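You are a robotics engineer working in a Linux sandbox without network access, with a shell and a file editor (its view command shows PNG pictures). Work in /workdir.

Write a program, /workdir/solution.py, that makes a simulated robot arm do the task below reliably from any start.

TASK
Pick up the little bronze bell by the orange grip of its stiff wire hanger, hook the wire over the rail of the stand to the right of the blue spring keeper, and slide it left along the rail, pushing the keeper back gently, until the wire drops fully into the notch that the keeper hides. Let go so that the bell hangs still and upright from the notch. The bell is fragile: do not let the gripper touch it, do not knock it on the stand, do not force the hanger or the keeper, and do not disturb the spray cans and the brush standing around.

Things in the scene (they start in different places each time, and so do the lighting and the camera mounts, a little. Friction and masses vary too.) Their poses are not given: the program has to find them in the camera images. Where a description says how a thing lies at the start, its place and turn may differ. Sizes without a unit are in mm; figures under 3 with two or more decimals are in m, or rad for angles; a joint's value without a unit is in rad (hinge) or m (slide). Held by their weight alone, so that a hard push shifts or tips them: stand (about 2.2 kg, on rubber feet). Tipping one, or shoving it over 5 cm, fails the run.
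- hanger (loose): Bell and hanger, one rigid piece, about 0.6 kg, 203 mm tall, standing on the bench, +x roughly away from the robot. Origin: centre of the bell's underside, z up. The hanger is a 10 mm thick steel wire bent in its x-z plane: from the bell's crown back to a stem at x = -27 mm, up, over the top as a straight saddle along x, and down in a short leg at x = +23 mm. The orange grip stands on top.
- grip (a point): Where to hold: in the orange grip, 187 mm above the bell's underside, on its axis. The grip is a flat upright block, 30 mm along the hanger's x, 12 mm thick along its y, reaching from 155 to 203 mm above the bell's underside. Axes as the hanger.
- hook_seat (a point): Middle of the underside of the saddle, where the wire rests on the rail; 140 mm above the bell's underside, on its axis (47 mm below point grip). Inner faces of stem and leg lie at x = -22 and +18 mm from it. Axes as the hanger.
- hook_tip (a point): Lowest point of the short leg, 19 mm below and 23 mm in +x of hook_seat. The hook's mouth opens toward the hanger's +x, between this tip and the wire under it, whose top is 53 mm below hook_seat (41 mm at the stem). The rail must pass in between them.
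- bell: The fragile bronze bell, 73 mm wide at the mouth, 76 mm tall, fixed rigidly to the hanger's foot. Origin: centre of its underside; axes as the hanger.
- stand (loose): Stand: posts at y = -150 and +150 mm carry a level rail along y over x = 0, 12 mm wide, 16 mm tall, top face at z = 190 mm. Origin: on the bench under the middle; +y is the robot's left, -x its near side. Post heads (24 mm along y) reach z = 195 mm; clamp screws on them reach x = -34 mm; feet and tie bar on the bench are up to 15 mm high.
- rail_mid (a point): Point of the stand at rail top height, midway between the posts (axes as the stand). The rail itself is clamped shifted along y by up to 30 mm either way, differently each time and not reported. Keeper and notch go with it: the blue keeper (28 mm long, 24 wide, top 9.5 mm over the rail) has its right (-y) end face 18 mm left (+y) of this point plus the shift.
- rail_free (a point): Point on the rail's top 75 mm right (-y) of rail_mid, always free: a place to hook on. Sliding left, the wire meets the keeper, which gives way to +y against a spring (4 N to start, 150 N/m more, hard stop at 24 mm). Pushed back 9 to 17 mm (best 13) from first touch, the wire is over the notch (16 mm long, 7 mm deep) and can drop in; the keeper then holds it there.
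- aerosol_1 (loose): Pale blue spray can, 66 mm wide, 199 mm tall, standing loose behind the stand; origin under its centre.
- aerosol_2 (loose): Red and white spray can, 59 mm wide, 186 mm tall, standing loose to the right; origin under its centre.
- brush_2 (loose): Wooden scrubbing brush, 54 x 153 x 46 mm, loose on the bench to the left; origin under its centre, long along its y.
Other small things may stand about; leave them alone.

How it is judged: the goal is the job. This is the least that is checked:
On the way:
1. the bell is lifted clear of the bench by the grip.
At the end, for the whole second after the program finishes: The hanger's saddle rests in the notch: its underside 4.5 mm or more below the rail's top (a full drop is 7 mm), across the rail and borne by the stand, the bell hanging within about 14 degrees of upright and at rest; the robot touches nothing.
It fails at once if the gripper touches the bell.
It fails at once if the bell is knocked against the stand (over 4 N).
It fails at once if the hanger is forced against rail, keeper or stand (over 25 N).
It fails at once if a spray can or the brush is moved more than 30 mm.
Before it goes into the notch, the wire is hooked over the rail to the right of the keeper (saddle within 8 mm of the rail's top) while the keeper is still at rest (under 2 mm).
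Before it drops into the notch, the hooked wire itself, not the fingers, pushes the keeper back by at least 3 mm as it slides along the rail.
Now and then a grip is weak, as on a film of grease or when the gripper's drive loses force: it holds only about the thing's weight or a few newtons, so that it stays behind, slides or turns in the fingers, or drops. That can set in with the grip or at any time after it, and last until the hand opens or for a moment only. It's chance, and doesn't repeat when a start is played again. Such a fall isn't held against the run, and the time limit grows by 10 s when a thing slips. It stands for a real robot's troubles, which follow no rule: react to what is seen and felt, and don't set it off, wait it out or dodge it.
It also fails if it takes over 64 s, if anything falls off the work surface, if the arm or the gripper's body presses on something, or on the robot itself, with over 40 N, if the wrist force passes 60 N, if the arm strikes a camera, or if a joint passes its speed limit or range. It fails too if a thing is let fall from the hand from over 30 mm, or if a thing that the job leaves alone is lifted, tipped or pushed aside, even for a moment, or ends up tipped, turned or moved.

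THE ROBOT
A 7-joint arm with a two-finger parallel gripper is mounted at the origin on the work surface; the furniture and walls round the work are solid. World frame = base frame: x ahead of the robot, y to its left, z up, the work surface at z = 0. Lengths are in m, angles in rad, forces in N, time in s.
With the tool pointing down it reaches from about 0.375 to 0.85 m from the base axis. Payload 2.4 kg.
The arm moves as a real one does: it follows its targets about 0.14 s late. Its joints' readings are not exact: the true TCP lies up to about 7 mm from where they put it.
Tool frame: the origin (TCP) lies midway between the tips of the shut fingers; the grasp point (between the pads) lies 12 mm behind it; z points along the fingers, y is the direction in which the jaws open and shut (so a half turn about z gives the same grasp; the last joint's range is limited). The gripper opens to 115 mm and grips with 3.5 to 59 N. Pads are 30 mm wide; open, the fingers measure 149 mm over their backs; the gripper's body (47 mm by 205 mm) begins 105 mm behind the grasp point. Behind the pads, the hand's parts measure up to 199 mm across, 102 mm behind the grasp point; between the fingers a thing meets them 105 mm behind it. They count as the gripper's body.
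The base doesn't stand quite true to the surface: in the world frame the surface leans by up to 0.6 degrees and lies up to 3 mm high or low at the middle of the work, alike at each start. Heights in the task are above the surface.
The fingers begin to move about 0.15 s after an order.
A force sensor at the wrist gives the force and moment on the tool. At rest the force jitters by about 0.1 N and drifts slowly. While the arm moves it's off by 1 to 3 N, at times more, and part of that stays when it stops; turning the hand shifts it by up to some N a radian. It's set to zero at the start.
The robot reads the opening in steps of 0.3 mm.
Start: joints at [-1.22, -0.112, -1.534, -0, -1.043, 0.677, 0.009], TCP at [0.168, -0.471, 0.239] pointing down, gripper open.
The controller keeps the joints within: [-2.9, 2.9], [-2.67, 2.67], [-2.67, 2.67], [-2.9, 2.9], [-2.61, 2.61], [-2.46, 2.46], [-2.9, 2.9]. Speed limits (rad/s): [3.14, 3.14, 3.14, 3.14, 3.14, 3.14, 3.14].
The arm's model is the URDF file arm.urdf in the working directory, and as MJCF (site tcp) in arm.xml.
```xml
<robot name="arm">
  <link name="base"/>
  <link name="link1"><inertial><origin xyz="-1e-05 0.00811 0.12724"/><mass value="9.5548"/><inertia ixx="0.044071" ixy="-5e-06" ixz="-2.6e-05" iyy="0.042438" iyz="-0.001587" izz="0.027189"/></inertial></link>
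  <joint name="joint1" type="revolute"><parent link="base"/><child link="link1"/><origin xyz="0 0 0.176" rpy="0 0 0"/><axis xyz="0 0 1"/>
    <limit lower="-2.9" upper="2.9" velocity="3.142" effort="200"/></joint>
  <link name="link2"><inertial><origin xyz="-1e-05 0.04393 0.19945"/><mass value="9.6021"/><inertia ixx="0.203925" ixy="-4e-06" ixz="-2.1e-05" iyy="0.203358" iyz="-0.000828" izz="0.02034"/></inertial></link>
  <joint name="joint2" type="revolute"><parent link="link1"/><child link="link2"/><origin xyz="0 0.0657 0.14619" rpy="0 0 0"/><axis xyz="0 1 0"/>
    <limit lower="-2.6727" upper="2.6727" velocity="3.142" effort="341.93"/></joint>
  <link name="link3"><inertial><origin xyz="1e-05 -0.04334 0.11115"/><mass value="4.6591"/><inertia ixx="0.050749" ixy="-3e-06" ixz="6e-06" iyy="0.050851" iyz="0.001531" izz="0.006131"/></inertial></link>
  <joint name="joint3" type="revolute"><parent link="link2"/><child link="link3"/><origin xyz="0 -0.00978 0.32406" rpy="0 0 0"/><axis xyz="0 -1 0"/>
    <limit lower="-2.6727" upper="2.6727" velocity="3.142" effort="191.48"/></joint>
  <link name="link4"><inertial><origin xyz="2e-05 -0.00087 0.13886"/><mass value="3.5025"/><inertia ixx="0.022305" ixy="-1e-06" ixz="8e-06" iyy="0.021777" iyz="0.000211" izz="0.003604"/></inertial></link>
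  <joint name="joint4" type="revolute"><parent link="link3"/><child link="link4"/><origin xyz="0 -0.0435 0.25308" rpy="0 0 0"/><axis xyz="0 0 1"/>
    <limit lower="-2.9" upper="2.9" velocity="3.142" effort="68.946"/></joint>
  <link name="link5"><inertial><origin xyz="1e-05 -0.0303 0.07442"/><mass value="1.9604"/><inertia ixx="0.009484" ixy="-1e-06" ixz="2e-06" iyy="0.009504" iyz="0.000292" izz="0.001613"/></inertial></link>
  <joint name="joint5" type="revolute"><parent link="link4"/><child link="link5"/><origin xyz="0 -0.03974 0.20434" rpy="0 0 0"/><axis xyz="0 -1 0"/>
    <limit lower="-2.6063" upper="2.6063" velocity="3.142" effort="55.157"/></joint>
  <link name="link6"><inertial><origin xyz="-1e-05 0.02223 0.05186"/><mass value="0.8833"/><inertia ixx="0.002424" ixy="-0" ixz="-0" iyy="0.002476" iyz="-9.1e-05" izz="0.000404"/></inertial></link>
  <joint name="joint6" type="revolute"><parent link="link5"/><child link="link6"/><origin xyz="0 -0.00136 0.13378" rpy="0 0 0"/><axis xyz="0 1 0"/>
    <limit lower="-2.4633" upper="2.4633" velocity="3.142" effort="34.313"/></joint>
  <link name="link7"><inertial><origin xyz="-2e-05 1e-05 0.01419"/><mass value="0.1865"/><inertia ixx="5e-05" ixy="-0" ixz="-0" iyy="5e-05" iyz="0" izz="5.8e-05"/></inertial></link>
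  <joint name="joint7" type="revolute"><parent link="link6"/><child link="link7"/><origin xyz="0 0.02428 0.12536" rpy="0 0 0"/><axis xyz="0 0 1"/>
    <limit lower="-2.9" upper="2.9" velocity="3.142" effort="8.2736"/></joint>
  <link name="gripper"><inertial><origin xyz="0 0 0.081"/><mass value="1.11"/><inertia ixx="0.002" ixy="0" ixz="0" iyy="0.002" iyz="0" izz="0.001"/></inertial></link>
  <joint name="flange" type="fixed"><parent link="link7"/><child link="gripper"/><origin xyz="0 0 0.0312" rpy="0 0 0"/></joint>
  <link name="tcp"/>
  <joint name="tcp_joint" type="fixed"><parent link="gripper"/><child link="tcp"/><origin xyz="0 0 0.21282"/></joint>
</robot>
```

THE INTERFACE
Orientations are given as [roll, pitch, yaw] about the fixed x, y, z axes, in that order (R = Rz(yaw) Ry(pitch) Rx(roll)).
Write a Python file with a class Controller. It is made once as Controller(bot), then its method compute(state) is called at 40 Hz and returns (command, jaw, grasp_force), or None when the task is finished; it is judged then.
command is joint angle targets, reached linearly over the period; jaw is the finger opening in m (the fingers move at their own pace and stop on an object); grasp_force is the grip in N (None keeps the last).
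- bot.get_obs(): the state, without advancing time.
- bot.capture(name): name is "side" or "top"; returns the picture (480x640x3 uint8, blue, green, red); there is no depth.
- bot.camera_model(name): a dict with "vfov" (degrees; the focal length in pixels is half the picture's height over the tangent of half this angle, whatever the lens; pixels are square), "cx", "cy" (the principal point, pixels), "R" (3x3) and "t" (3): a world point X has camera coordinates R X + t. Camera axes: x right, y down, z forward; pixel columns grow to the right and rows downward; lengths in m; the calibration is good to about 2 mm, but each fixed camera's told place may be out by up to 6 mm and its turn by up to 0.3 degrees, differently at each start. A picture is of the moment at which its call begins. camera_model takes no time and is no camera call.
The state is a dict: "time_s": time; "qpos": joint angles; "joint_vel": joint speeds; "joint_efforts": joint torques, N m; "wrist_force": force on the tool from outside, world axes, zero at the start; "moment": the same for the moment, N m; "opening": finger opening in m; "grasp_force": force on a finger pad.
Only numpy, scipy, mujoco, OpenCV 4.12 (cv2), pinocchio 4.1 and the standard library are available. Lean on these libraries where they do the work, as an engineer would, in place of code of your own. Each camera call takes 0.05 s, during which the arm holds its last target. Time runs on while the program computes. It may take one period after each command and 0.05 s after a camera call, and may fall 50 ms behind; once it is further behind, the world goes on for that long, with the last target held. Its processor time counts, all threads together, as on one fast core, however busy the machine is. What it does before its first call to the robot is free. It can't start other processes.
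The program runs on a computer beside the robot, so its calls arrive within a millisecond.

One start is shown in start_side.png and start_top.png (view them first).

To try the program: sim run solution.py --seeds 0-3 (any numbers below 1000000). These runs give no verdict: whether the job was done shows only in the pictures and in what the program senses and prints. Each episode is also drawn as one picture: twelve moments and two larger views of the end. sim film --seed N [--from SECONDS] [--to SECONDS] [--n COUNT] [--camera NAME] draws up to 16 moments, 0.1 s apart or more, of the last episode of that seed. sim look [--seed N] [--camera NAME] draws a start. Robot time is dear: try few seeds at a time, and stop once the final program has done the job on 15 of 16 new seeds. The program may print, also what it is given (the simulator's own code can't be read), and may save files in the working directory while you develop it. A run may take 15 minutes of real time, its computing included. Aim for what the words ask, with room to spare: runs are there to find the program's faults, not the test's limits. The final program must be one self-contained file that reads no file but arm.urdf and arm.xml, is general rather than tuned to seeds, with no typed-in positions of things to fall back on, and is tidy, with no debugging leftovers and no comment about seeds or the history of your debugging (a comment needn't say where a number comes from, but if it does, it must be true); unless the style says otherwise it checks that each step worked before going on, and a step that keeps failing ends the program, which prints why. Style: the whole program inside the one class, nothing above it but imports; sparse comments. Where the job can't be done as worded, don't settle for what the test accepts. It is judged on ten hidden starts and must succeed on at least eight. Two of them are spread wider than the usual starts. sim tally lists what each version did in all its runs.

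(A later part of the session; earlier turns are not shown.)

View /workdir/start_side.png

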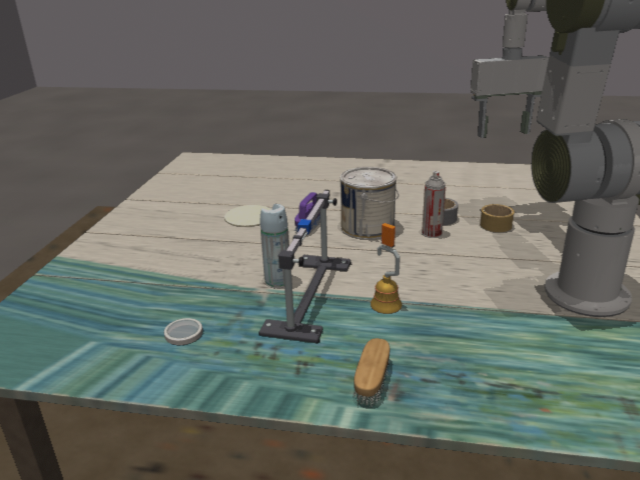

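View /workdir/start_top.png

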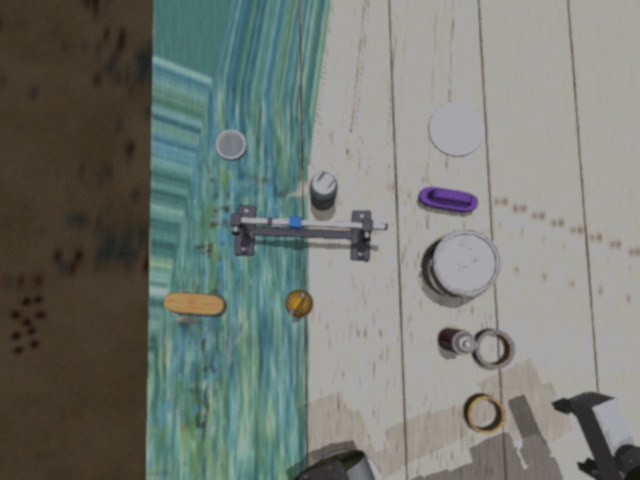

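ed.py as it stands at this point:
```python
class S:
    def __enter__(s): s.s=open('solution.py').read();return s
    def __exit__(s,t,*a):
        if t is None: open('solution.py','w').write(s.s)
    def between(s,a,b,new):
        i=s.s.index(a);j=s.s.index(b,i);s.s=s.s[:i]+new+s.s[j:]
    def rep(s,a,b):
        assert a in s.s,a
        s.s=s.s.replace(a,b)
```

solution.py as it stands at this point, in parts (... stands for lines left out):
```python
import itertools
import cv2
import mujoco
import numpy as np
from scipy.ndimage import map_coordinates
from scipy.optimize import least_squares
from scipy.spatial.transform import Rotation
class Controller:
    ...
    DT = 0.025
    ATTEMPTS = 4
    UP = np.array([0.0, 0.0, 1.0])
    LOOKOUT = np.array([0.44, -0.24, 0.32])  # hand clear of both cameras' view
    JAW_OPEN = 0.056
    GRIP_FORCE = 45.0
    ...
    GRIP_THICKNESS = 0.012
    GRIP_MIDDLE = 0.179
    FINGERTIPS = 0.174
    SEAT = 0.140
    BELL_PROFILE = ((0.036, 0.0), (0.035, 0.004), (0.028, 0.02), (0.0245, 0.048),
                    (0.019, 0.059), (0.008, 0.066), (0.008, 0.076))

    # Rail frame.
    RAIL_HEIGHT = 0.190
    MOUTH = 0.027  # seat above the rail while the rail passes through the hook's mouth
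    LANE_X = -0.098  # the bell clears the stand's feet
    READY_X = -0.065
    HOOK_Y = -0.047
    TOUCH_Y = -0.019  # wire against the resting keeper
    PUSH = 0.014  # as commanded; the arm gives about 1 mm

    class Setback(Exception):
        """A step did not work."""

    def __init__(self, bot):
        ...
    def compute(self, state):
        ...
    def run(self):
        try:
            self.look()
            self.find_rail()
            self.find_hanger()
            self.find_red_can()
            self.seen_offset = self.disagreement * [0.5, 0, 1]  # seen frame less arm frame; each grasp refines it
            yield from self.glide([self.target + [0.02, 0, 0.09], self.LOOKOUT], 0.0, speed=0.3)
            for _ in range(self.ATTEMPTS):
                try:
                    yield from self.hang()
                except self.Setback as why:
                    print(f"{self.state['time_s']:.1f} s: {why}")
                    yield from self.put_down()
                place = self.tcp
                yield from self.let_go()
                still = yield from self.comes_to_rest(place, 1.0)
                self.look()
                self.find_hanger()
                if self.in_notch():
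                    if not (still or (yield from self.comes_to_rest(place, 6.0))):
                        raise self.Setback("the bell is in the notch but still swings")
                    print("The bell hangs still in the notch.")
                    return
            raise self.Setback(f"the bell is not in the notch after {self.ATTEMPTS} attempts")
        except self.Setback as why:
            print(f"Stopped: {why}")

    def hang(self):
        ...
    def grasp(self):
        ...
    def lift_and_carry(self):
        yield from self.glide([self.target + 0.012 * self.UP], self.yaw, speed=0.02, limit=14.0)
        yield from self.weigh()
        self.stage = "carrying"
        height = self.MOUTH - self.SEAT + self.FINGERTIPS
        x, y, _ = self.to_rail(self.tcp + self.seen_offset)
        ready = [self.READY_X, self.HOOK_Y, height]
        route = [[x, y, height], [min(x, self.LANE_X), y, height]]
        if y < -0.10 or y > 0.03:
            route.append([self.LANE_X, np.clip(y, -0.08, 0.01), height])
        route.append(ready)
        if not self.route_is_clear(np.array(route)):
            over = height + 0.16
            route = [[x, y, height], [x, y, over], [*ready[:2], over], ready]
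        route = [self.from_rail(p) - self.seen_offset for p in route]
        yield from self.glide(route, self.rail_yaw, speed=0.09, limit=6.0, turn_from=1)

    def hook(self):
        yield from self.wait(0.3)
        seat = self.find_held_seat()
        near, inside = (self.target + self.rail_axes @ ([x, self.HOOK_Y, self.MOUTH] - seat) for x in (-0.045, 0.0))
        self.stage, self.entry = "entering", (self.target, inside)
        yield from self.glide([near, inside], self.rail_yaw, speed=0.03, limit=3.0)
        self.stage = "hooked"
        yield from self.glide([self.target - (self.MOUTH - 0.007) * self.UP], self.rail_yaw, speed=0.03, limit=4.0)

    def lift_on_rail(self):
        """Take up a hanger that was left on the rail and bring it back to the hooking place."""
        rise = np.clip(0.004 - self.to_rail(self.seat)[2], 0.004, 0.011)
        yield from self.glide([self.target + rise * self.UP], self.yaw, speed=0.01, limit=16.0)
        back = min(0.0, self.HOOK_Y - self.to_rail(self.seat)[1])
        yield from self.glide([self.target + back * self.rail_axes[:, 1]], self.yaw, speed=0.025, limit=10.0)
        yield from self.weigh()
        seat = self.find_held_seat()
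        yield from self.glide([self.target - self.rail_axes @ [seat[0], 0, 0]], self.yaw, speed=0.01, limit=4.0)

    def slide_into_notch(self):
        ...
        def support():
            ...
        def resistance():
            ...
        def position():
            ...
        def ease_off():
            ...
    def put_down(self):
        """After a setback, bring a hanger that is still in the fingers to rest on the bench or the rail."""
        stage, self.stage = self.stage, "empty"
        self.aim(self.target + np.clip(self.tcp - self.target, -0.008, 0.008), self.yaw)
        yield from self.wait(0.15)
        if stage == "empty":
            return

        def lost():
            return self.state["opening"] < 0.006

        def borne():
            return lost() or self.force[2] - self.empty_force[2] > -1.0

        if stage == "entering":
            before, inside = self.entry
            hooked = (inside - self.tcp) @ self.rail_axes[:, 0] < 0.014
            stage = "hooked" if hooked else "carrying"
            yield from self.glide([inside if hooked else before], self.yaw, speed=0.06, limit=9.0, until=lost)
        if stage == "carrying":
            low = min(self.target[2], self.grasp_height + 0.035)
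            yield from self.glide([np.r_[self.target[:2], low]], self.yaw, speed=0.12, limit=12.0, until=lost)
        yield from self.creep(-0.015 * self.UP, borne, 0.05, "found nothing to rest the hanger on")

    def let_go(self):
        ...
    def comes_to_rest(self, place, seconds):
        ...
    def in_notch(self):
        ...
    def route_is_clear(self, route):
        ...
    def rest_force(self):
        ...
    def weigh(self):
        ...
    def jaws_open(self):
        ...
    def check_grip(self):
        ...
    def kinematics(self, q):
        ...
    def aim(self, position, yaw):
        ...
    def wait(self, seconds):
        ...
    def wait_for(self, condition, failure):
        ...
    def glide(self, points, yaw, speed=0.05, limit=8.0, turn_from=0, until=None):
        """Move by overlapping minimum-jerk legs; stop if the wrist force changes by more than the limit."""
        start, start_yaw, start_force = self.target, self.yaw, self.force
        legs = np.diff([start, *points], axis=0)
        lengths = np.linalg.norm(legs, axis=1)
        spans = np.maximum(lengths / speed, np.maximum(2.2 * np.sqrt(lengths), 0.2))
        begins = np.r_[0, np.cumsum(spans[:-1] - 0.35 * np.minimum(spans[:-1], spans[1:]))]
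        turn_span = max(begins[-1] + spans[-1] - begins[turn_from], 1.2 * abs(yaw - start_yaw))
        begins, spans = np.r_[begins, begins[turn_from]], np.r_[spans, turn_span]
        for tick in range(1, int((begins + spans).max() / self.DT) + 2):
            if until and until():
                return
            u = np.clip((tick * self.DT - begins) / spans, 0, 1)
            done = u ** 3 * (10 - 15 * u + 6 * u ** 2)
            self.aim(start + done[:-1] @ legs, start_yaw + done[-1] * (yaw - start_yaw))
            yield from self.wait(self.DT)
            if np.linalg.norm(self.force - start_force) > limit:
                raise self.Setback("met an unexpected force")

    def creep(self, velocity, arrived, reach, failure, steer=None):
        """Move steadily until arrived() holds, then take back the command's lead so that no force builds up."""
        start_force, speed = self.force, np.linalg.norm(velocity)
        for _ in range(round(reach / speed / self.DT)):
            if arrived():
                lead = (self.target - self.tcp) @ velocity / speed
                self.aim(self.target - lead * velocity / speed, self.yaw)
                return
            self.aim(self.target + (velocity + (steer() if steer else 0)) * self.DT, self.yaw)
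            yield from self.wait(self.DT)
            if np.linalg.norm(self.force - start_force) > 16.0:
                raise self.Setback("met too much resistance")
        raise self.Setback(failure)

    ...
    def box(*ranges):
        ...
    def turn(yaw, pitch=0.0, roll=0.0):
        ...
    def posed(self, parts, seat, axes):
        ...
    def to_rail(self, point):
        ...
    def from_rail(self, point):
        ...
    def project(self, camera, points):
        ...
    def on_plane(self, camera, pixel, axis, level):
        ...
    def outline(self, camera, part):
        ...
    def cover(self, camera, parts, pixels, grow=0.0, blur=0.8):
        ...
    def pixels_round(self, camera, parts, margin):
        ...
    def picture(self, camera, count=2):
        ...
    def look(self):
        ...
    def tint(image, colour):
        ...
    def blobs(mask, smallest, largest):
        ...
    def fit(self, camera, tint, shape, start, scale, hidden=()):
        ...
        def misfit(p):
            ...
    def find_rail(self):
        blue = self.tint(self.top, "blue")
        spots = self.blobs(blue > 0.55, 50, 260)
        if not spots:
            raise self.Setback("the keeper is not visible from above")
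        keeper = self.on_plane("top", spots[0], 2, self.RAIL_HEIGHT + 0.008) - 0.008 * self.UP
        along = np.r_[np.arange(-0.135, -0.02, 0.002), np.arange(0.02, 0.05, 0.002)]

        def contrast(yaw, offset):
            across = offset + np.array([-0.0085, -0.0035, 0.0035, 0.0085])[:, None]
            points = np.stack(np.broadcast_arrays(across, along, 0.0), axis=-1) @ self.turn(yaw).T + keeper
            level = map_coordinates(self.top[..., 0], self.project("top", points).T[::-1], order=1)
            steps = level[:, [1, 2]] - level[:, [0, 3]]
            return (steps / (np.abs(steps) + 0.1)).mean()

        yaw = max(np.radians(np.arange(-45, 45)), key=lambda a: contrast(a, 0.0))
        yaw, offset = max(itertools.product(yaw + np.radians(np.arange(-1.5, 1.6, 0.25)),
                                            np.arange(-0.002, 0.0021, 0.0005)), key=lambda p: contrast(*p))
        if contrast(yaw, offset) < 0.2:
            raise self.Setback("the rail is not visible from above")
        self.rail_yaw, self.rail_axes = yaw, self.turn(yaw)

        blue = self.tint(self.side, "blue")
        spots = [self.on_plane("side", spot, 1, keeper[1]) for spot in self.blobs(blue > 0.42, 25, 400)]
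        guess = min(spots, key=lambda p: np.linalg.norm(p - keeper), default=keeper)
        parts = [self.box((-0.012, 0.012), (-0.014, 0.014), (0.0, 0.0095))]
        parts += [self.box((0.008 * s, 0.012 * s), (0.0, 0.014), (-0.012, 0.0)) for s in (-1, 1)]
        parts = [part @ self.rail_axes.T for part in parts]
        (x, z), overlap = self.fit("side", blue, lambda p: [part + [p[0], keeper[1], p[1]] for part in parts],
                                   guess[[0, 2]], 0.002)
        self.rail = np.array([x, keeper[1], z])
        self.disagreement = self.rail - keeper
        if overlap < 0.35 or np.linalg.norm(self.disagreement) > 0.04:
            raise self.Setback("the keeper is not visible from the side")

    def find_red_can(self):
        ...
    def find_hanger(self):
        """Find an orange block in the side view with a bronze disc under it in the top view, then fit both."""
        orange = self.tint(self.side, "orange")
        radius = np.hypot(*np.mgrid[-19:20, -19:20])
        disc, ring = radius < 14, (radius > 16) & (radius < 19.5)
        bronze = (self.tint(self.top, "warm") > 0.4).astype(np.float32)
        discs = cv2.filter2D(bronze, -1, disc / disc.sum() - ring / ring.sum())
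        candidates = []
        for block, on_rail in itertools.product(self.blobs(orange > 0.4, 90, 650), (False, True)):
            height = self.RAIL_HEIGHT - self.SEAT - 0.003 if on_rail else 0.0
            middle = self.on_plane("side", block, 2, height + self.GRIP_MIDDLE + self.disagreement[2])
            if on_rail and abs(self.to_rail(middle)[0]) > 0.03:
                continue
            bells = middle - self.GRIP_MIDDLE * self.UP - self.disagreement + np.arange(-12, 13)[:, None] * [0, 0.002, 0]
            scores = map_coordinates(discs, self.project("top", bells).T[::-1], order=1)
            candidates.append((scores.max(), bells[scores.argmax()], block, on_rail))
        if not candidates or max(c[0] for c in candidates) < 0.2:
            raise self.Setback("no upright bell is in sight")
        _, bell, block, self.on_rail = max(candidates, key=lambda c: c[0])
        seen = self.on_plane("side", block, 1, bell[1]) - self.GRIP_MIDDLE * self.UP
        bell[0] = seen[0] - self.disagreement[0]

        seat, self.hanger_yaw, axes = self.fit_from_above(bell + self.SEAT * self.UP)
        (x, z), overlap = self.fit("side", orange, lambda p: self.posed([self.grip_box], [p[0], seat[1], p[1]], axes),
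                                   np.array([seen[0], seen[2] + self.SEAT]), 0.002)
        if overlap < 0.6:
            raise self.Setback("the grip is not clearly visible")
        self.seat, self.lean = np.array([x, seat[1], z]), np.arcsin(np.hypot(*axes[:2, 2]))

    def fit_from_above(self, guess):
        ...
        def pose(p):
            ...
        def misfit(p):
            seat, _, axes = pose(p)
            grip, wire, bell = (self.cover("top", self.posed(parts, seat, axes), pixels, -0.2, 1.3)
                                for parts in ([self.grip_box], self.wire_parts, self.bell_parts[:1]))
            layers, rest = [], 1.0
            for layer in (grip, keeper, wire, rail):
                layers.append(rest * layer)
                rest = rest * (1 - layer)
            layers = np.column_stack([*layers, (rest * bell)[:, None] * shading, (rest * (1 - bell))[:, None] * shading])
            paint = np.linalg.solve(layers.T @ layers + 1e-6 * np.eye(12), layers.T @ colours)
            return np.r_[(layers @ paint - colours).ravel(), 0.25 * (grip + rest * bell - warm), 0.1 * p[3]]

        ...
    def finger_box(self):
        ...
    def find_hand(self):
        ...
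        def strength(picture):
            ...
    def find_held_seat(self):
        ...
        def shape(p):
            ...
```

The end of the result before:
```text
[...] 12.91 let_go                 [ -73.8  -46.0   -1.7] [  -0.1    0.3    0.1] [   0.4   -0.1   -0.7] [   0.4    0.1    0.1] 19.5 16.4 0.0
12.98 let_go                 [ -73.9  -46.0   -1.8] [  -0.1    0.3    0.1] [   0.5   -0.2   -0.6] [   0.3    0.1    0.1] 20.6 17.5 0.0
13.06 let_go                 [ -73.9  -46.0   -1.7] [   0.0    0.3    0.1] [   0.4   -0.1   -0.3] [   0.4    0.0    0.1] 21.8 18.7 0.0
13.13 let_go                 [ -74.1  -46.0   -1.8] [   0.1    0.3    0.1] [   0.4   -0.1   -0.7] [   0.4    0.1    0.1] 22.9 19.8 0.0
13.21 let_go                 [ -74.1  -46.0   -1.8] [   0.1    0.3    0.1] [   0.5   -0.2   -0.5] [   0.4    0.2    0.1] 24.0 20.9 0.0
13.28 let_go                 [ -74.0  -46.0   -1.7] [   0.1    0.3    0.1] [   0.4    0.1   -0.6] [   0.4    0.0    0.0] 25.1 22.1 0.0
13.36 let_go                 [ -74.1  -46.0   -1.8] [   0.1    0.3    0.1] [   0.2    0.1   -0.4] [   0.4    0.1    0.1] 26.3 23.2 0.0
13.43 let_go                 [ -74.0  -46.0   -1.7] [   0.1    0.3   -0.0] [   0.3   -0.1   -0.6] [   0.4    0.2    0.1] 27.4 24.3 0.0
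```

```bash
cd /workdir; python - <<'E'
from ed import S
with S() as s:
    s.rep("        self.aim(self.target + np.clip(self.tcp - self.target, -0.008, 0.008), self.yaw)\n","")
    s.rep('''> limit:
                raise''','''> limit:
                self.aim(self.target + np.clip(self.tcp - self.target, -0.008, 0.008), self.yaw)
                raise''')
    s.rep('''> 16.0:
                raise self.Setback("met too much resistance")
''','''> 16.0:
                break
        self.aim(self.tcp, self.yaw)
''')
    s.rep('''        spans = np.maximum(lengths / speed, np.maximum(2.2 * np.sqrt(lengths), 0.2))
''','''        acceleration = 0.35 if self.stage in ("carrying", "entering") else 1.2
        spans = np.maximum(lengths / speed, np.maximum(np.sqrt(5.8 * lengths / acceleration), 0.2))
''')
    s.rep("speed=0.09, limit=6.0","speed=0.08, limit=6.0")
    s.rep("    HOOK_Y = -0.047\n","    HOOK_X = -0.003  # a little to the near side, away from whatever stands behind the rail\n    HOOK_Y = -0.047\n")
    s.rep('''        near, inside = (self.target + self.rail_axes @ ([x, self.HOOK_Y, self.MOUTH] - seat) for x in (-0.045, 0.0))
''','''        near, inside = (self.target + self.rail_axes @ ([x, self.HOOK_Y, self.MOUTH] - seat)
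                        for x in (-0.045, self.HOOK_X))
''')
    s.rep("self.rail_axes[:, 0] < 0.014","self.rail_axes[:, 0] < 0.011")
    s.rep('''        yield from self.glide([self.target - self.rail_axes @ [seat[0], 0, 0]], self.yaw, speed=0.01, limit=4.0)
''','''        across = (self.HOOK_X - seat[0]) * self.rail_axes[:, 0]
        yield from self.glide([self.target + across], self.yaw, speed=0.01, limit=4.0)
''')
    s.rep('''                    print("The bell hangs still in the notch.")
''','''                    print(f"The bell hangs still in the notch, seen {-1000 * self.to_rail(self.seat)[2]:.1f} mm "
                          f"deep and leaning {np.degrees(self.lean):.0f} degrees.")
''')
    s.rep('''            bells = middle - self.GRIP_MIDDLE * self.UP - self.disagreement + np.arange(-12, 13)[:, None] * [0, 0.002, 0]
''','''            bells = middle - self.GRIP_MIDDLE * self.UP - self.disagreement + np.outer(range(-12, 13), [0, 0.002, 0])
''')
    s.rep('''            layers = np.column_stack([*layers, (rest * bell)[:, None] * shading, (rest * (1 - bell))[:, None] * shading])
''','''            layers = np.column_stack(layers + [(rest * part)[:, None] * shading for part in (bell, 1 - bell)])
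''')
    s.rep("        self.disagreement = self.rail - keeper\n","        self.disagreement = self.rail - keeper  # side camera less top camera and known height\n")
    s.rep("blue > 0.55, 50, 260","blue > 0.53, 50, 260")
E
awk 'length>120' solution.py; sed -n 1,400p solution.py; python mk.py; sim run dev.py --seeds 40-43
```

```text
import itertools

import cv2
import mujoco
import numpy as np
from scipy.ndimage import map_coordinates
from scipy.optimize import least_squares
from scipy.spatial.transform import Rotation


class Controller:
    """Hangs the bell in the notch. The steps are generators that yield once per control period.

    Things are placed in the "seen" frame: y from the top camera, x and z from the side camera.
    The rail frame has the stand's axes and its origin on the rail's top, mid-way along the resting keeper.
    """

    DT = 0.025
    ATTEMPTS = 4
    UP = np.array([0.0, 0.0, 1.0])
    LOOKOUT = np.array([0.44, -0.24, 0.32])  # hand clear of both cameras' view
    JAW_OPEN = 0.056
    GRIP_FORCE = 45.0

    # Hanger frame.
    GRIP_THICKNESS = 0.012
    GRIP_MIDDLE = 0.179
    FINGERTIPS = 0.174
    SEAT = 0.140
    BELL_PROFILE = ((0.036, 0.0), (0.035, 0.004), (0.028, 0.02), (0.0245, 0.048),
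                    (0.019, 0.059), (0.008, 0.066), (0.008, 0.076))

    # Rail frame.
    RAIL_HEIGHT = 0.190
    MOUTH = 0.027  # seat above the rail while the rail passes through the hook's mouth
    LANE_X = -0.098  # the bell clears the stand's feet
    READY_X = -0.065
    HOOK_X = -0.003  # a little to the near side, away from whatever stands behind the rail
    HOOK_Y = -0.047
    TOUCH_Y = -0.019  # wire against the resting keeper
    PUSH = 0.014  # as commanded; the arm gives about 1 mm

    class Setback(Exception):
        """A step did not work."""

    def __init__(self, bot):
        self.model = mujoco.MjModel.from_xml_path("arm.xml")
        self.data = mujoco.MjData(self.model)
        self.grip_box = self.box((-0.015, 0.015), (-0.006, 0.006), (0.155, 0.203))
        self.wire_parts = [self.box((-0.030, 0.027), (-0.005, 0.005), (0.135, 0.148)),
                           self.box((-0.032, -0.022), (-0.005, 0.005), (0.095, 0.135)),
                           self.box((-0.027, 0.003), (-0.005, 0.005), (0.080, 0.095))]
        angles = np.linspace(0, 2 * np.pi, 24, endpoint=False)
        rings = [np.c_[r * np.cos(angles), r * np.sin(angles), np.full(24, z)] for r, z in self.BELL_PROFILE]
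        self.bell_parts = [np.vstack(rings[:3]), np.vstack(rings[2:6]), np.vstack(rings[5:])]

        self.bot = bot
        self.cameras = {}
        for name in ("top", "side"):
            cam = bot.camera_model(name)
            focal = 240 / np.tan(np.radians(cam["vfov"]) / 2)
            lens = np.array([[focal, 0, cam["cx"]], [0, focal, cam["cy"]], [0, 0, 1]])
            self.cameras[name] = (lens @ cam["R"], -cam["R"].T @ cam["t"])

        self.state = bot.get_obs()
        self.q = np.array(self.state["qpos"])
        self.target, rotation = self.kinematics(self.q)
        self.yaw = np.arctan2(-rotation[0, 1], rotation[1, 1])
        self.tcp = self.target.copy()
        self.force = np.zeros(3)
        self.jaw = self.state["opening"]
        self.stage = "empty"
        self.script = self.run()

    def compute(self, state):
        self.state = state
        self.tcp = self.kinematics(state["qpos"])[0]
        self.force = self.force + 0.5 * (state["wrist_force"] - self.force)
        try:
            next(self.script)
        except StopIteration:
            return None
        return self.q, self.jaw, self.GRIP_FORCE

    # The job

    def run(self):
        try:
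            self.look()
            self.find_rail()
            self.find_hanger()
            self.find_red_can()
            self.seen_offset = self.disagreement * [0.5, 0, 1]  # seen frame less arm frame; each grasp refines it
            yield from self.glide([self.target + [0.02, 0, 0.09], self.LOOKOUT], 0.0, speed=0.3)
            for _ in range(self.ATTEMPTS):
                try:
                    yield from self.hang()
                except self.Setback as why:
                    print(f"{self.state['time_s']:.1f} s: {why}")
                    yield from self.put_down()
                place = self.tcp
                yield from self.let_go()
                still = yield from self.comes_to_rest(place, 1.0)
                self.look()
                self.find_hanger()
                if self.in_notch():
                    if not (still or (yield from self.comes_to_rest(place, 6.0))):
                        raise self.Setback("the bell is in the notch but still swings")
                    print(f"The bell hangs still in the notch, seen {-1000 * self.to_rail(self.seat)[2]:.1f} mm "
                          f"deep and leaning {np.degrees(self.lean):.0f} degrees.")
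                    return
            raise self.Setback(f"the bell is not in the notch after {self.ATTEMPTS} attempts")
        except self.Setback as why:
            print(f"Stopped: {why}")

    def hang(self):
        yield from self.grasp()
        if self.on_rail:
            yield from self.lift_on_rail()
        else:
            yield from self.lift_and_carry()
            yield from self.hook()
        yield from self.slide_into_notch()

    def grasp(self):
        """Line the fingers up by sight, then centre them by touch."""
        self.stage = "empty"
        yaw = self.hanger_yaw
        seen = self.seat + (self.FINGERTIPS - self.SEAT) * self.UP
        goal = seen - self.seen_offset
        above = goal + 0.055 * self.UP
        middle = (self.target + above) / 2
        middle[:2] *= np.mean([np.hypot(*p[:2]) for p in (self.target, above)]) / np.hypot(*middle[:2])
        middle[2] = max(self.target[2], above[2])
        self.jaw = 0.0
        yield from self.glide([middle, np.r_[above[:2], max(above[2], 0.27)], above], yaw, speed=0.25)
        yield from self.wait(0.3)

        self.find_hand()
        miss = self.project("side", seen) - self.project("side", goal) - self.hand_shift
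        slope = (self.project("side", goal + 0.001 * np.eye(3)) - self.project("side", goal)).T / 0.001
        doubt = np.diag([0.006, 0.006, 0.0035]) ** 2
        goal = goal + doubt @ slope.T @ np.linalg.solve(slope @ doubt @ slope.T + 0.25 * np.eye(2), miss)
        self.jaw = self.JAW_OPEN
        yield from self.glide([goal + 0.045 * self.UP], yaw)
        yield from self.wait_for(self.jaws_open, "the fingers did not open")
        yield from self.glide([goal], yaw, speed=0.04, limit=3.0)
        self.empty_force = yield from self.rest_force()

        across = self.turn(yaw)[:, 1]
        lever = np.cross(-self.UP, across)
        moment = np.array(self.state["moment"])
        while self.jaw > 0:
            self.jaw = max(0.0, self.jaw - 0.022 * self.DT)
            yield
            touch = (self.state["moment"] - moment) @ lever
            if abs(touch) > 0.07:
                off_centre = np.sign(touch) * max(0.0, self.state["opening"] - self.GRIP_THICKNESS) / 2
                self.jaw = self.state["opening"]
                yield from self.glide([self.target + off_centre * across], yaw)
                break
        while self.jaw > 0:
            self.jaw = max(0.0, self.jaw - 0.06 * self.DT)
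            yield
        yield from self.wait(0.35)
        self.seen_offset = seen - self.tcp
        self.grasp_height = self.tcp[2]
        self.stage = "hooked" if self.on_rail else "lifting"
        self.check_grip()

    def lift_and_carry(self):
        yield from self.glide([self.target + 0.012 * self.UP], self.yaw, speed=0.02, limit=14.0)
        yield from self.weigh()
        self.stage = "carrying"
        height = self.MOUTH - self.SEAT + self.FINGERTIPS
        x, y, _ = self.to_rail(self.tcp + self.seen_offset)
        ready = [self.READY_X, self.HOOK_Y, height]
        route = [[x, y, height], [min(x, self.LANE_X), y, height]]
        if y < -0.10 or y > 0.03:
            route.append([self.LANE_X, np.clip(y, -0.08, 0.01), height])
        route.append(ready)
        if not self.route_is_clear(np.array(route)):
            over = height + 0.16
            route = [[x, y, height], [x, y, over], [*ready[:2], over], ready]
        route = [self.from_rail(p) - self.seen_offset for p in route]
        yield from self.glide(route, self.rail_yaw, speed=0.08, limit=6.0, turn_from=1)

    def hook(self):
        yield from self.wait(0.3)
        seat = self.find_held_seat()
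        near, inside = (self.target + self.rail_axes @ ([x, self.HOOK_Y, self.MOUTH] - seat)
                        for x in (-0.045, self.HOOK_X))
        self.stage, self.entry = "entering", (self.target, inside)
        yield from self.glide([near, inside], self.rail_yaw, speed=0.03, limit=3.0)
        self.stage = "hooked"
        yield from self.glide([self.target - (self.MOUTH - 0.007) * self.UP], self.rail_yaw, speed=0.03, limit=4.0)

    def lift_on_rail(self):
        """Take up a hanger that was left on the rail and bring it back to the hooking place."""
        rise = np.clip(0.004 - self.to_rail(self.seat)[2], 0.004, 0.011)
        yield from self.glide([self.target + rise * self.UP], self.yaw, speed=0.01, limit=16.0)
        back = min(0.0, self.HOOK_Y - self.to_rail(self.seat)[1])
        yield from self.glide([self.target + back * self.rail_axes[:, 1]], self.yaw, speed=0.025, limit=10.0)
        yield from self.weigh()
        seat = self.find_held_seat()
        across = (self.HOOK_X - seat[0]) * self.rail_axes[:, 0]
        yield from self.glide([self.target + across], self.yaw, speed=0.01, limit=4.0)

    def slide_into_notch(self):
        left = self.rail_axes[:, 1]
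        free = yield from self.rest_force()

        def support():
            return self.force[2] - free[2]

        def resistance():
            return (free - self.force) @ left

        def position():
            return self.to_rail(self.tcp + self.seen_offset)[1]

        def ease_off():
            return 0.002 * (support() > 2.5) * self.UP

        # The arm is too stiff to drag the wire lightly, so it feels for the rail and then skims it.
        yield from self.creep(-0.005 * self.UP, lambda: support() > 1.5, 0.018, "the wire did not meet the rail")
        rail_top = self.tcp[2]
        yield from self.glide([self.target + 0.001 * self.UP], self.yaw, limit=12.0)
        yield from self.wait_for(lambda: support() < 1.5, "the wire sticks to the rail")

        yield from self.creep(0.010 * left, lambda: resistance() > 2.8, self.TOUCH_Y + 0.014 - position(),
                              "the wire did not meet the keeper", ease_off)
        touch = position()
        if abs(touch - self.TOUCH_Y) > 0.012:
            raise self.Setback("the wire caught on something before the keeper")
        yield from self.glide([self.target + self.PUSH * left], self.yaw, speed=0.009, limit=9.0)
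        yield from self.wait_for(lambda: position() - touch > self.PUSH - 0.003, "the keeper did not give way")

        yield from self.creep(-0.006 * self.UP, lambda: support() > self.weight, 0.02,
                              "the wire did not meet the notch's floor")
        if rail_top - self.tcp[2] < 0.0045:
            raise self.Setback("the wire did not drop fully into the notch")

        # Hand the keeper's push over to the notch's wall.
        yield from self.creep(-0.004 * left, lambda: resistance() < 2.5, 0.011, "the notch does not hold the wire")

    def put_down(self):
        """After a setback, bring a hanger that is still in the fingers to rest on the bench or the rail."""
        stage, self.stage = self.stage, "empty"
        yield from self.wait(0.15)
        if stage == "empty":
            return

        def lost():
            return self.state["opening"] < 0.006

        def borne():
            return lost() or self.force[2] - self.empty_force[2] > -1.0

        if stage == "entering":
            before, inside = self.entry
            hooked = (inside - self.tcp) @ self.rail_axes[:, 0] < 0.011
            stage = "hooked" if hooked else "carrying"
            yield from self.glide([inside if hooked else before], self.yaw, speed=0.06, limit=9.0, until=lost)
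        if stage == "carrying":
            low = min(self.target[2], self.grasp_height + 0.035)
            yield from self.glide([np.r_[self.target[:2], low]], self.yaw, speed=0.12, limit=12.0, until=lost)
        yield from self.creep(-0.015 * self.UP, borne, 0.05, "found nothing to rest the hanger on")

    def let_go(self):
        self.stage = "empty"
        self.jaw = max(self.jaw, self.state["opening"] - 0.002)
        while self.jaw < 0.028:  # slowly, as the keeper leans the grip against a finger
            self.jaw += 0.015 * self.DT
            yield
        self.jaw = self.JAW_OPEN
        yield from self.wait_for(self.jaws_open, "the fingers did not open")
        clear = np.r_[self.target[:2], max(self.target[2] + 0.06, self.LOOKOUT[2])]
        yield from self.glide([clear], self.yaw, speed=0.12, limit=12.0)
        yield from self.glide([self.LOOKOUT], 0.0, speed=0.3, limit=12.0)

    def comes_to_rest(self, place, seconds):
        """Whether the top view round a place stops changing within the given time."""
        columns, rows = self.pixels_round("top", [place + self.box((-0.07, 0.07), (-0.07, 0.07), (-0.1,))], 0).T
        views, end = [], self.state["time_s"] + seconds
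        while self.state["time_s"] < end:
            views.append(cv2.blur(self.picture("top", 1), (3, 3))[rows, columns])
            changed = [(np.abs(views[-1] - view).max(1) > 0.03).sum() for view in views[-3:-1]]
            if len(changed) == 2 and max(changed) < 10:
                return True
            yield from self.wait(0.1)
        return False

    def in_notch(self):
        x, y, z = self.to_rail(self.seat)
        return self.on_rail and abs(x) < 0.012 and y > self.TOUCH_Y + 0.004 and z < -0.003 and self.lean < 0.21

    def route_is_clear(self, route):
        """Whether the low route keeps away from the stand and the red can."""
        if self.red_can is None or (route[0, 0] > -0.02 and abs(route[0, 1] + 0.03) < 0.22):
            return False
        path = np.vstack([np.linspace(a, b, 20) for a, b in zip(route, route[1:])])
        gaps = np.linalg.norm((path - self.to_rail(self.red_can))[:, :2], axis=1)
        return gaps.min() > min(0.10, gaps[0] - 0.002)

    # Feeling

    def rest_force(self):
        yield from self.wait(0.25)
        samples = []
        for _ in range(6):
            yield from self.wait(self.DT)
            samples.append(self.state["wrist_force"])
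        return np.mean(samples, axis=0)

    def weigh(self):
        self.weight = self.empty_force[2] - (yield from self.rest_force())[2]
        if self.weight < 4.0:
            raise self.Setback("the bell stayed behind")

    def jaws_open(self):
        return self.state["opening"] > self.JAW_OPEN - 0.004

    def check_grip(self):
        if self.stage == "empty":
            return
        if abs(self.state["opening"] - self.GRIP_THICKNESS) > 0.003:
            raise self.Setback("the grip is not flat between the fingers")
        if self.state["grasp_force"] < 0.4 * self.GRIP_FORCE:
            raise self.Setback("the fingers are not holding firmly")
        if self.stage in ("carrying", "entering") and self.empty_force[2] - self.force[2] < 0.4 * self.weight:
            raise self.Setback("the bell's weight has left the hand")

    # Moving

    def kinematics(self, q):
        self.data.qpos[:] = q
        mujoco.mj_kinematics(self.model, self.data)
        site = self.data.site("tcp")
        return site.xpos.copy(), site.xmat.reshape(3, 3).copy()

    def aim(self, position, yaw):
        """Set the joint targets for the tool pointing down."""
        wanted = self.turn(yaw, np.pi)
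        jac = np.zeros((6, 7))
        for _ in range(3):
            point, rotation = self.kinematics(self.q)
            mujoco.mj_comPos(self.model, self.data)
            mujoco.mj_jacSite(self.model, self.data, jac[:3], jac[3:], self.model.site("tcp").id)
            error = np.r_[position - point, Rotation.from_matrix(wanted @ rotation.T).as_rotvec()]
            step = jac.T @ np.linalg.solve(jac @ jac.T + 1e-5 * np.eye(6), error)
            self.q = np.clip(self.q + np.clip(step, -0.02, 0.02), *(0.97 * self.model.jnt_range.T))
        self.target, self.yaw = np.array(position), yaw

    def wait(self, seconds):
        for _ in range(round(seconds / self.DT)):
            yield
            self.check_grip()

    def wait_for(self, condition, failure):
        for _ in range(60):
            if condition():
                return
            yield from self.wait(self.DT)
        raise self.Setback(failure)

    def glide(self, points, yaw, speed=0.05, limit=8.0, turn_from=0, until=None):
        """Move by overlapping minimum-jerk legs; stop if the wrist force changes by more than the limit."""
        start, start_yaw, start_force = self.target, self.yaw, self.force
        legs = np.diff([start, *points], axis=0)
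        lengths = np.linalg.norm(legs, axis=1)
        acceleration = 0.35 if self.stage in ("carrying", "entering") else 1.2
        spans = np.maximum(lengths / speed, np.maximum(np.sqrt(5.8 * lengths / acceleration), 0.2))
        begins = np.r_[0, np.cumsum(spans[:-1] - 0.35 * np.minimum(spans[:-1], spans[1:]))]
        turn_span = max(begins[-1] + spans[-1] - begins[turn_from], 1.2 * abs(yaw - start_yaw))
        begins, spans = np.r_[begins, begins[turn_from]], np.r_[spans, turn_span]
        for tick in range(1, int((begins + spans).max() / self.DT) + 2):
            if until and until():
                return
            u = np.clip((tick * self.DT - begins) / spans, 0, 1)
            done = u ** 3 * (10 - 15 * u + 6 * u ** 2)
            self.aim(start + done[:-1] @ legs, start_yaw + done[-1] * (yaw - start_yaw))
            yield from self.wait(self.DT)
            if np.linalg.norm(self.force - start_force) > limit:
                self.aim(self.target + np.clip(self.tcp - self.target, -0.008, 0.008), self.yaw)
                raise self.Setback("met an unexpected force")

    def creep(self, velocity, arrived, reach, failure, steer=None):
        """Move steadily until arrived() holds, then take back the command's lead so that no force builds up."""
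        start_force, speed = self.force, np.linalg.norm(velocity)
        for _ in range(round(reach / speed / self.DT)):
            if arrived():
                lead = (self.target - self.tcp) @ velocity / speed
                self.aim(self.target - lead * velocity / speed, self.yaw)
                return
            self.aim(self.target + (velocity + (steer() if steer else 0)) * self.DT, self.yaw)
            yield from self.wait(self.DT)
            if np.linalg.norm(self.force - start_force) > 16.0:
                break
        self.aim(self.tcp, self.yaw)
seed 40: ran (34.22 s, 0.22 s of it while the program computed)
  peaks (forces smoothed over 0.04 s; joint_speed as a share of its limit): {'wrist_N': 8.3, 'joint_speed': 0.35}
  printed:
    /workdir/e/r24789.5369.pkl
    0.0 seat [-191.7 -142.2  -51.9] lean 0.0 still 0 yaw -10 rail -10 ov 0.87 [671.1  91.7 188.6] [ 8.6  0.  -1.4]
    13.5 held ov 0.90 pitch -0.1 W 5.8 hand [ 1. -3.] off [-1.  -5.5  4.2] zg 166.5 guess [-65.1 -47.4  27.1]
       seen [-64.5 -47.3  27.2]
    28.4 slide F [-2.  -6.3 -0.9] [0.9 0.4 7.5] end [-1.4 -3.8  2.8] touch y -21.3 push 13.7 end 10.6 drop 6.8
    32.6 seat [-3.  -8.9 -6.1] lean 0.3 still 0 yaw -12 rail -10 ov 0.87 [671.1  91.7 188.6] [ 8.6  0.  -1.4]
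    The bell hangs still in the notch, seen 6.1 mm deep and leaning 0 degrees.
seed 41: ran (33.81 s, 0.26 s of it while the program computed)
  peaks (forces smoothed over 0.04 s; joint_speed as a share of its limit): {'wrist_N': 8.77, 'joint_speed': 0.35}
  printed:
    /workdir/e/r24789.6952.pkl
    0.0 seat [-159.4 -105.7  -49.8] lean 0.0 still 0 yaw 19 rail 7 ov 0.89 [551.6 241.  197.4] [2.3 0.  7.4]
    13.0 held ov 0.93 pitch -0.2 W 6.4 hand [ 1.5 -6. ] off [-4.7  2.9 11.8] zg 169.7 guess [-65.2 -47.1  27. ]
       seen [-65.5 -47.   26.7]
    27.7 slide F [-2.4 -6.3 -0.5] [1.2 0.4 8. ] end [-1.7 -3.3  3.1] touch y -19.6 push 13.7 end 10.6 drop 6.9
    32.2 seat [-3.2 -9.2 -6.8] lean 0.8 still 0 yaw 2 rail 7 ov 0.90 [551.6 241.  197.4] [2.3 0.  7.4]
    The bell hangs still in the notch, seen 6.8 mm deep and leaning 1 degrees.
seed 42: ran (33.25 s, 0.38 s of it while the program computed)
  peaks (forces smoothed over 0.04 s; joint_speed as a share of its limit): {'wrist_N': 8.64, 'joint_speed': 0.39}
  printed:
    /workdir/e/r24789.5495.pkl
    0.0 seat [-122.1  -78.4  -51.4] lean 0.0 still 0 yaw -39 rail 4 ov 0.87 [709.3 129.2 188.1] [ 1.9  0.  -1.9]
    12.7 held ov 0.91 pitch -0.8 W 5.8 hand [-1.  -2.5] off [ 6.9 -2.1  3.4] zg 167.3 guess [-65.7 -48.2  27.7]
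       seen [-66.  -48.2  26.8]
    27.3 slide F [-1.5 -6.3 -0.7] [0.7 0.3 7.1] end [-0.8 -3.4  1.8] touch y -21.7 push 13.4 end 10.6 drop 6.8
    31.6 seat [-2.8 -8.1 -6. ] lean 1.1 still 0 yaw 5 rail 4 ov 0.87 [709.3 129.2 188.1] [ 1.9  0.  -1.9]
    The bell hangs still in the notch, seen 6.0 mm deep and leaning 1 degrees.
seed 43: ran (32.47 s, 0.17 s of it while the program computed)
  peaks (forces smoothed over 0.04 s; joint_speed as a share of its limit): {'wrist_N': 10.51, 'joint_speed': 0.33}
  printed:
    /workdir/e/r24789.5012.pkl
    0.0 seat [-180.6  -34.9  -53.3] lean 0.0 still 0 yaw -21 rail 8 ov 0.87 [620.   38.8 194.3] [-5.1  0.   4.3]
    12.9 held ov 0.90 pitch -0.9 W 7.1 hand [ 2.5 -2. ] off [-3.9  1.8  6.1] zg 169.0 guess [-65.4 -46.9  27.3]
       seen [-67.2 -46.7  24.4]
    26.8 slide F [-1.  -6.3 -1.6] [0.8 0.2 8.8] end [-0.1 -3.4  5.2] touch y -23.5 push 13.3 end 10.6 drop 6.9
    30.9 seat [-3.7 -8.3 -7. ] lean 1.6 still 0 yaw 6 rail 8 ov 0.87 [620.   38.8 194.3] [-5.1  0.   4.3]
    The bell hangs still in the notch, seen 7.0 mm deep and leaning 2 degrees.
seed 40 drawn, picture: /workdir/pics/film_81_40.png
seed 41 drawn, picture: /workdir/pics/film_81_41.png
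seed 42 drawn, picture: /workdir/pics/film_81_42.png
seed 43 drawn, picture: /workdir/pics/film_81_43.png
4 run
```

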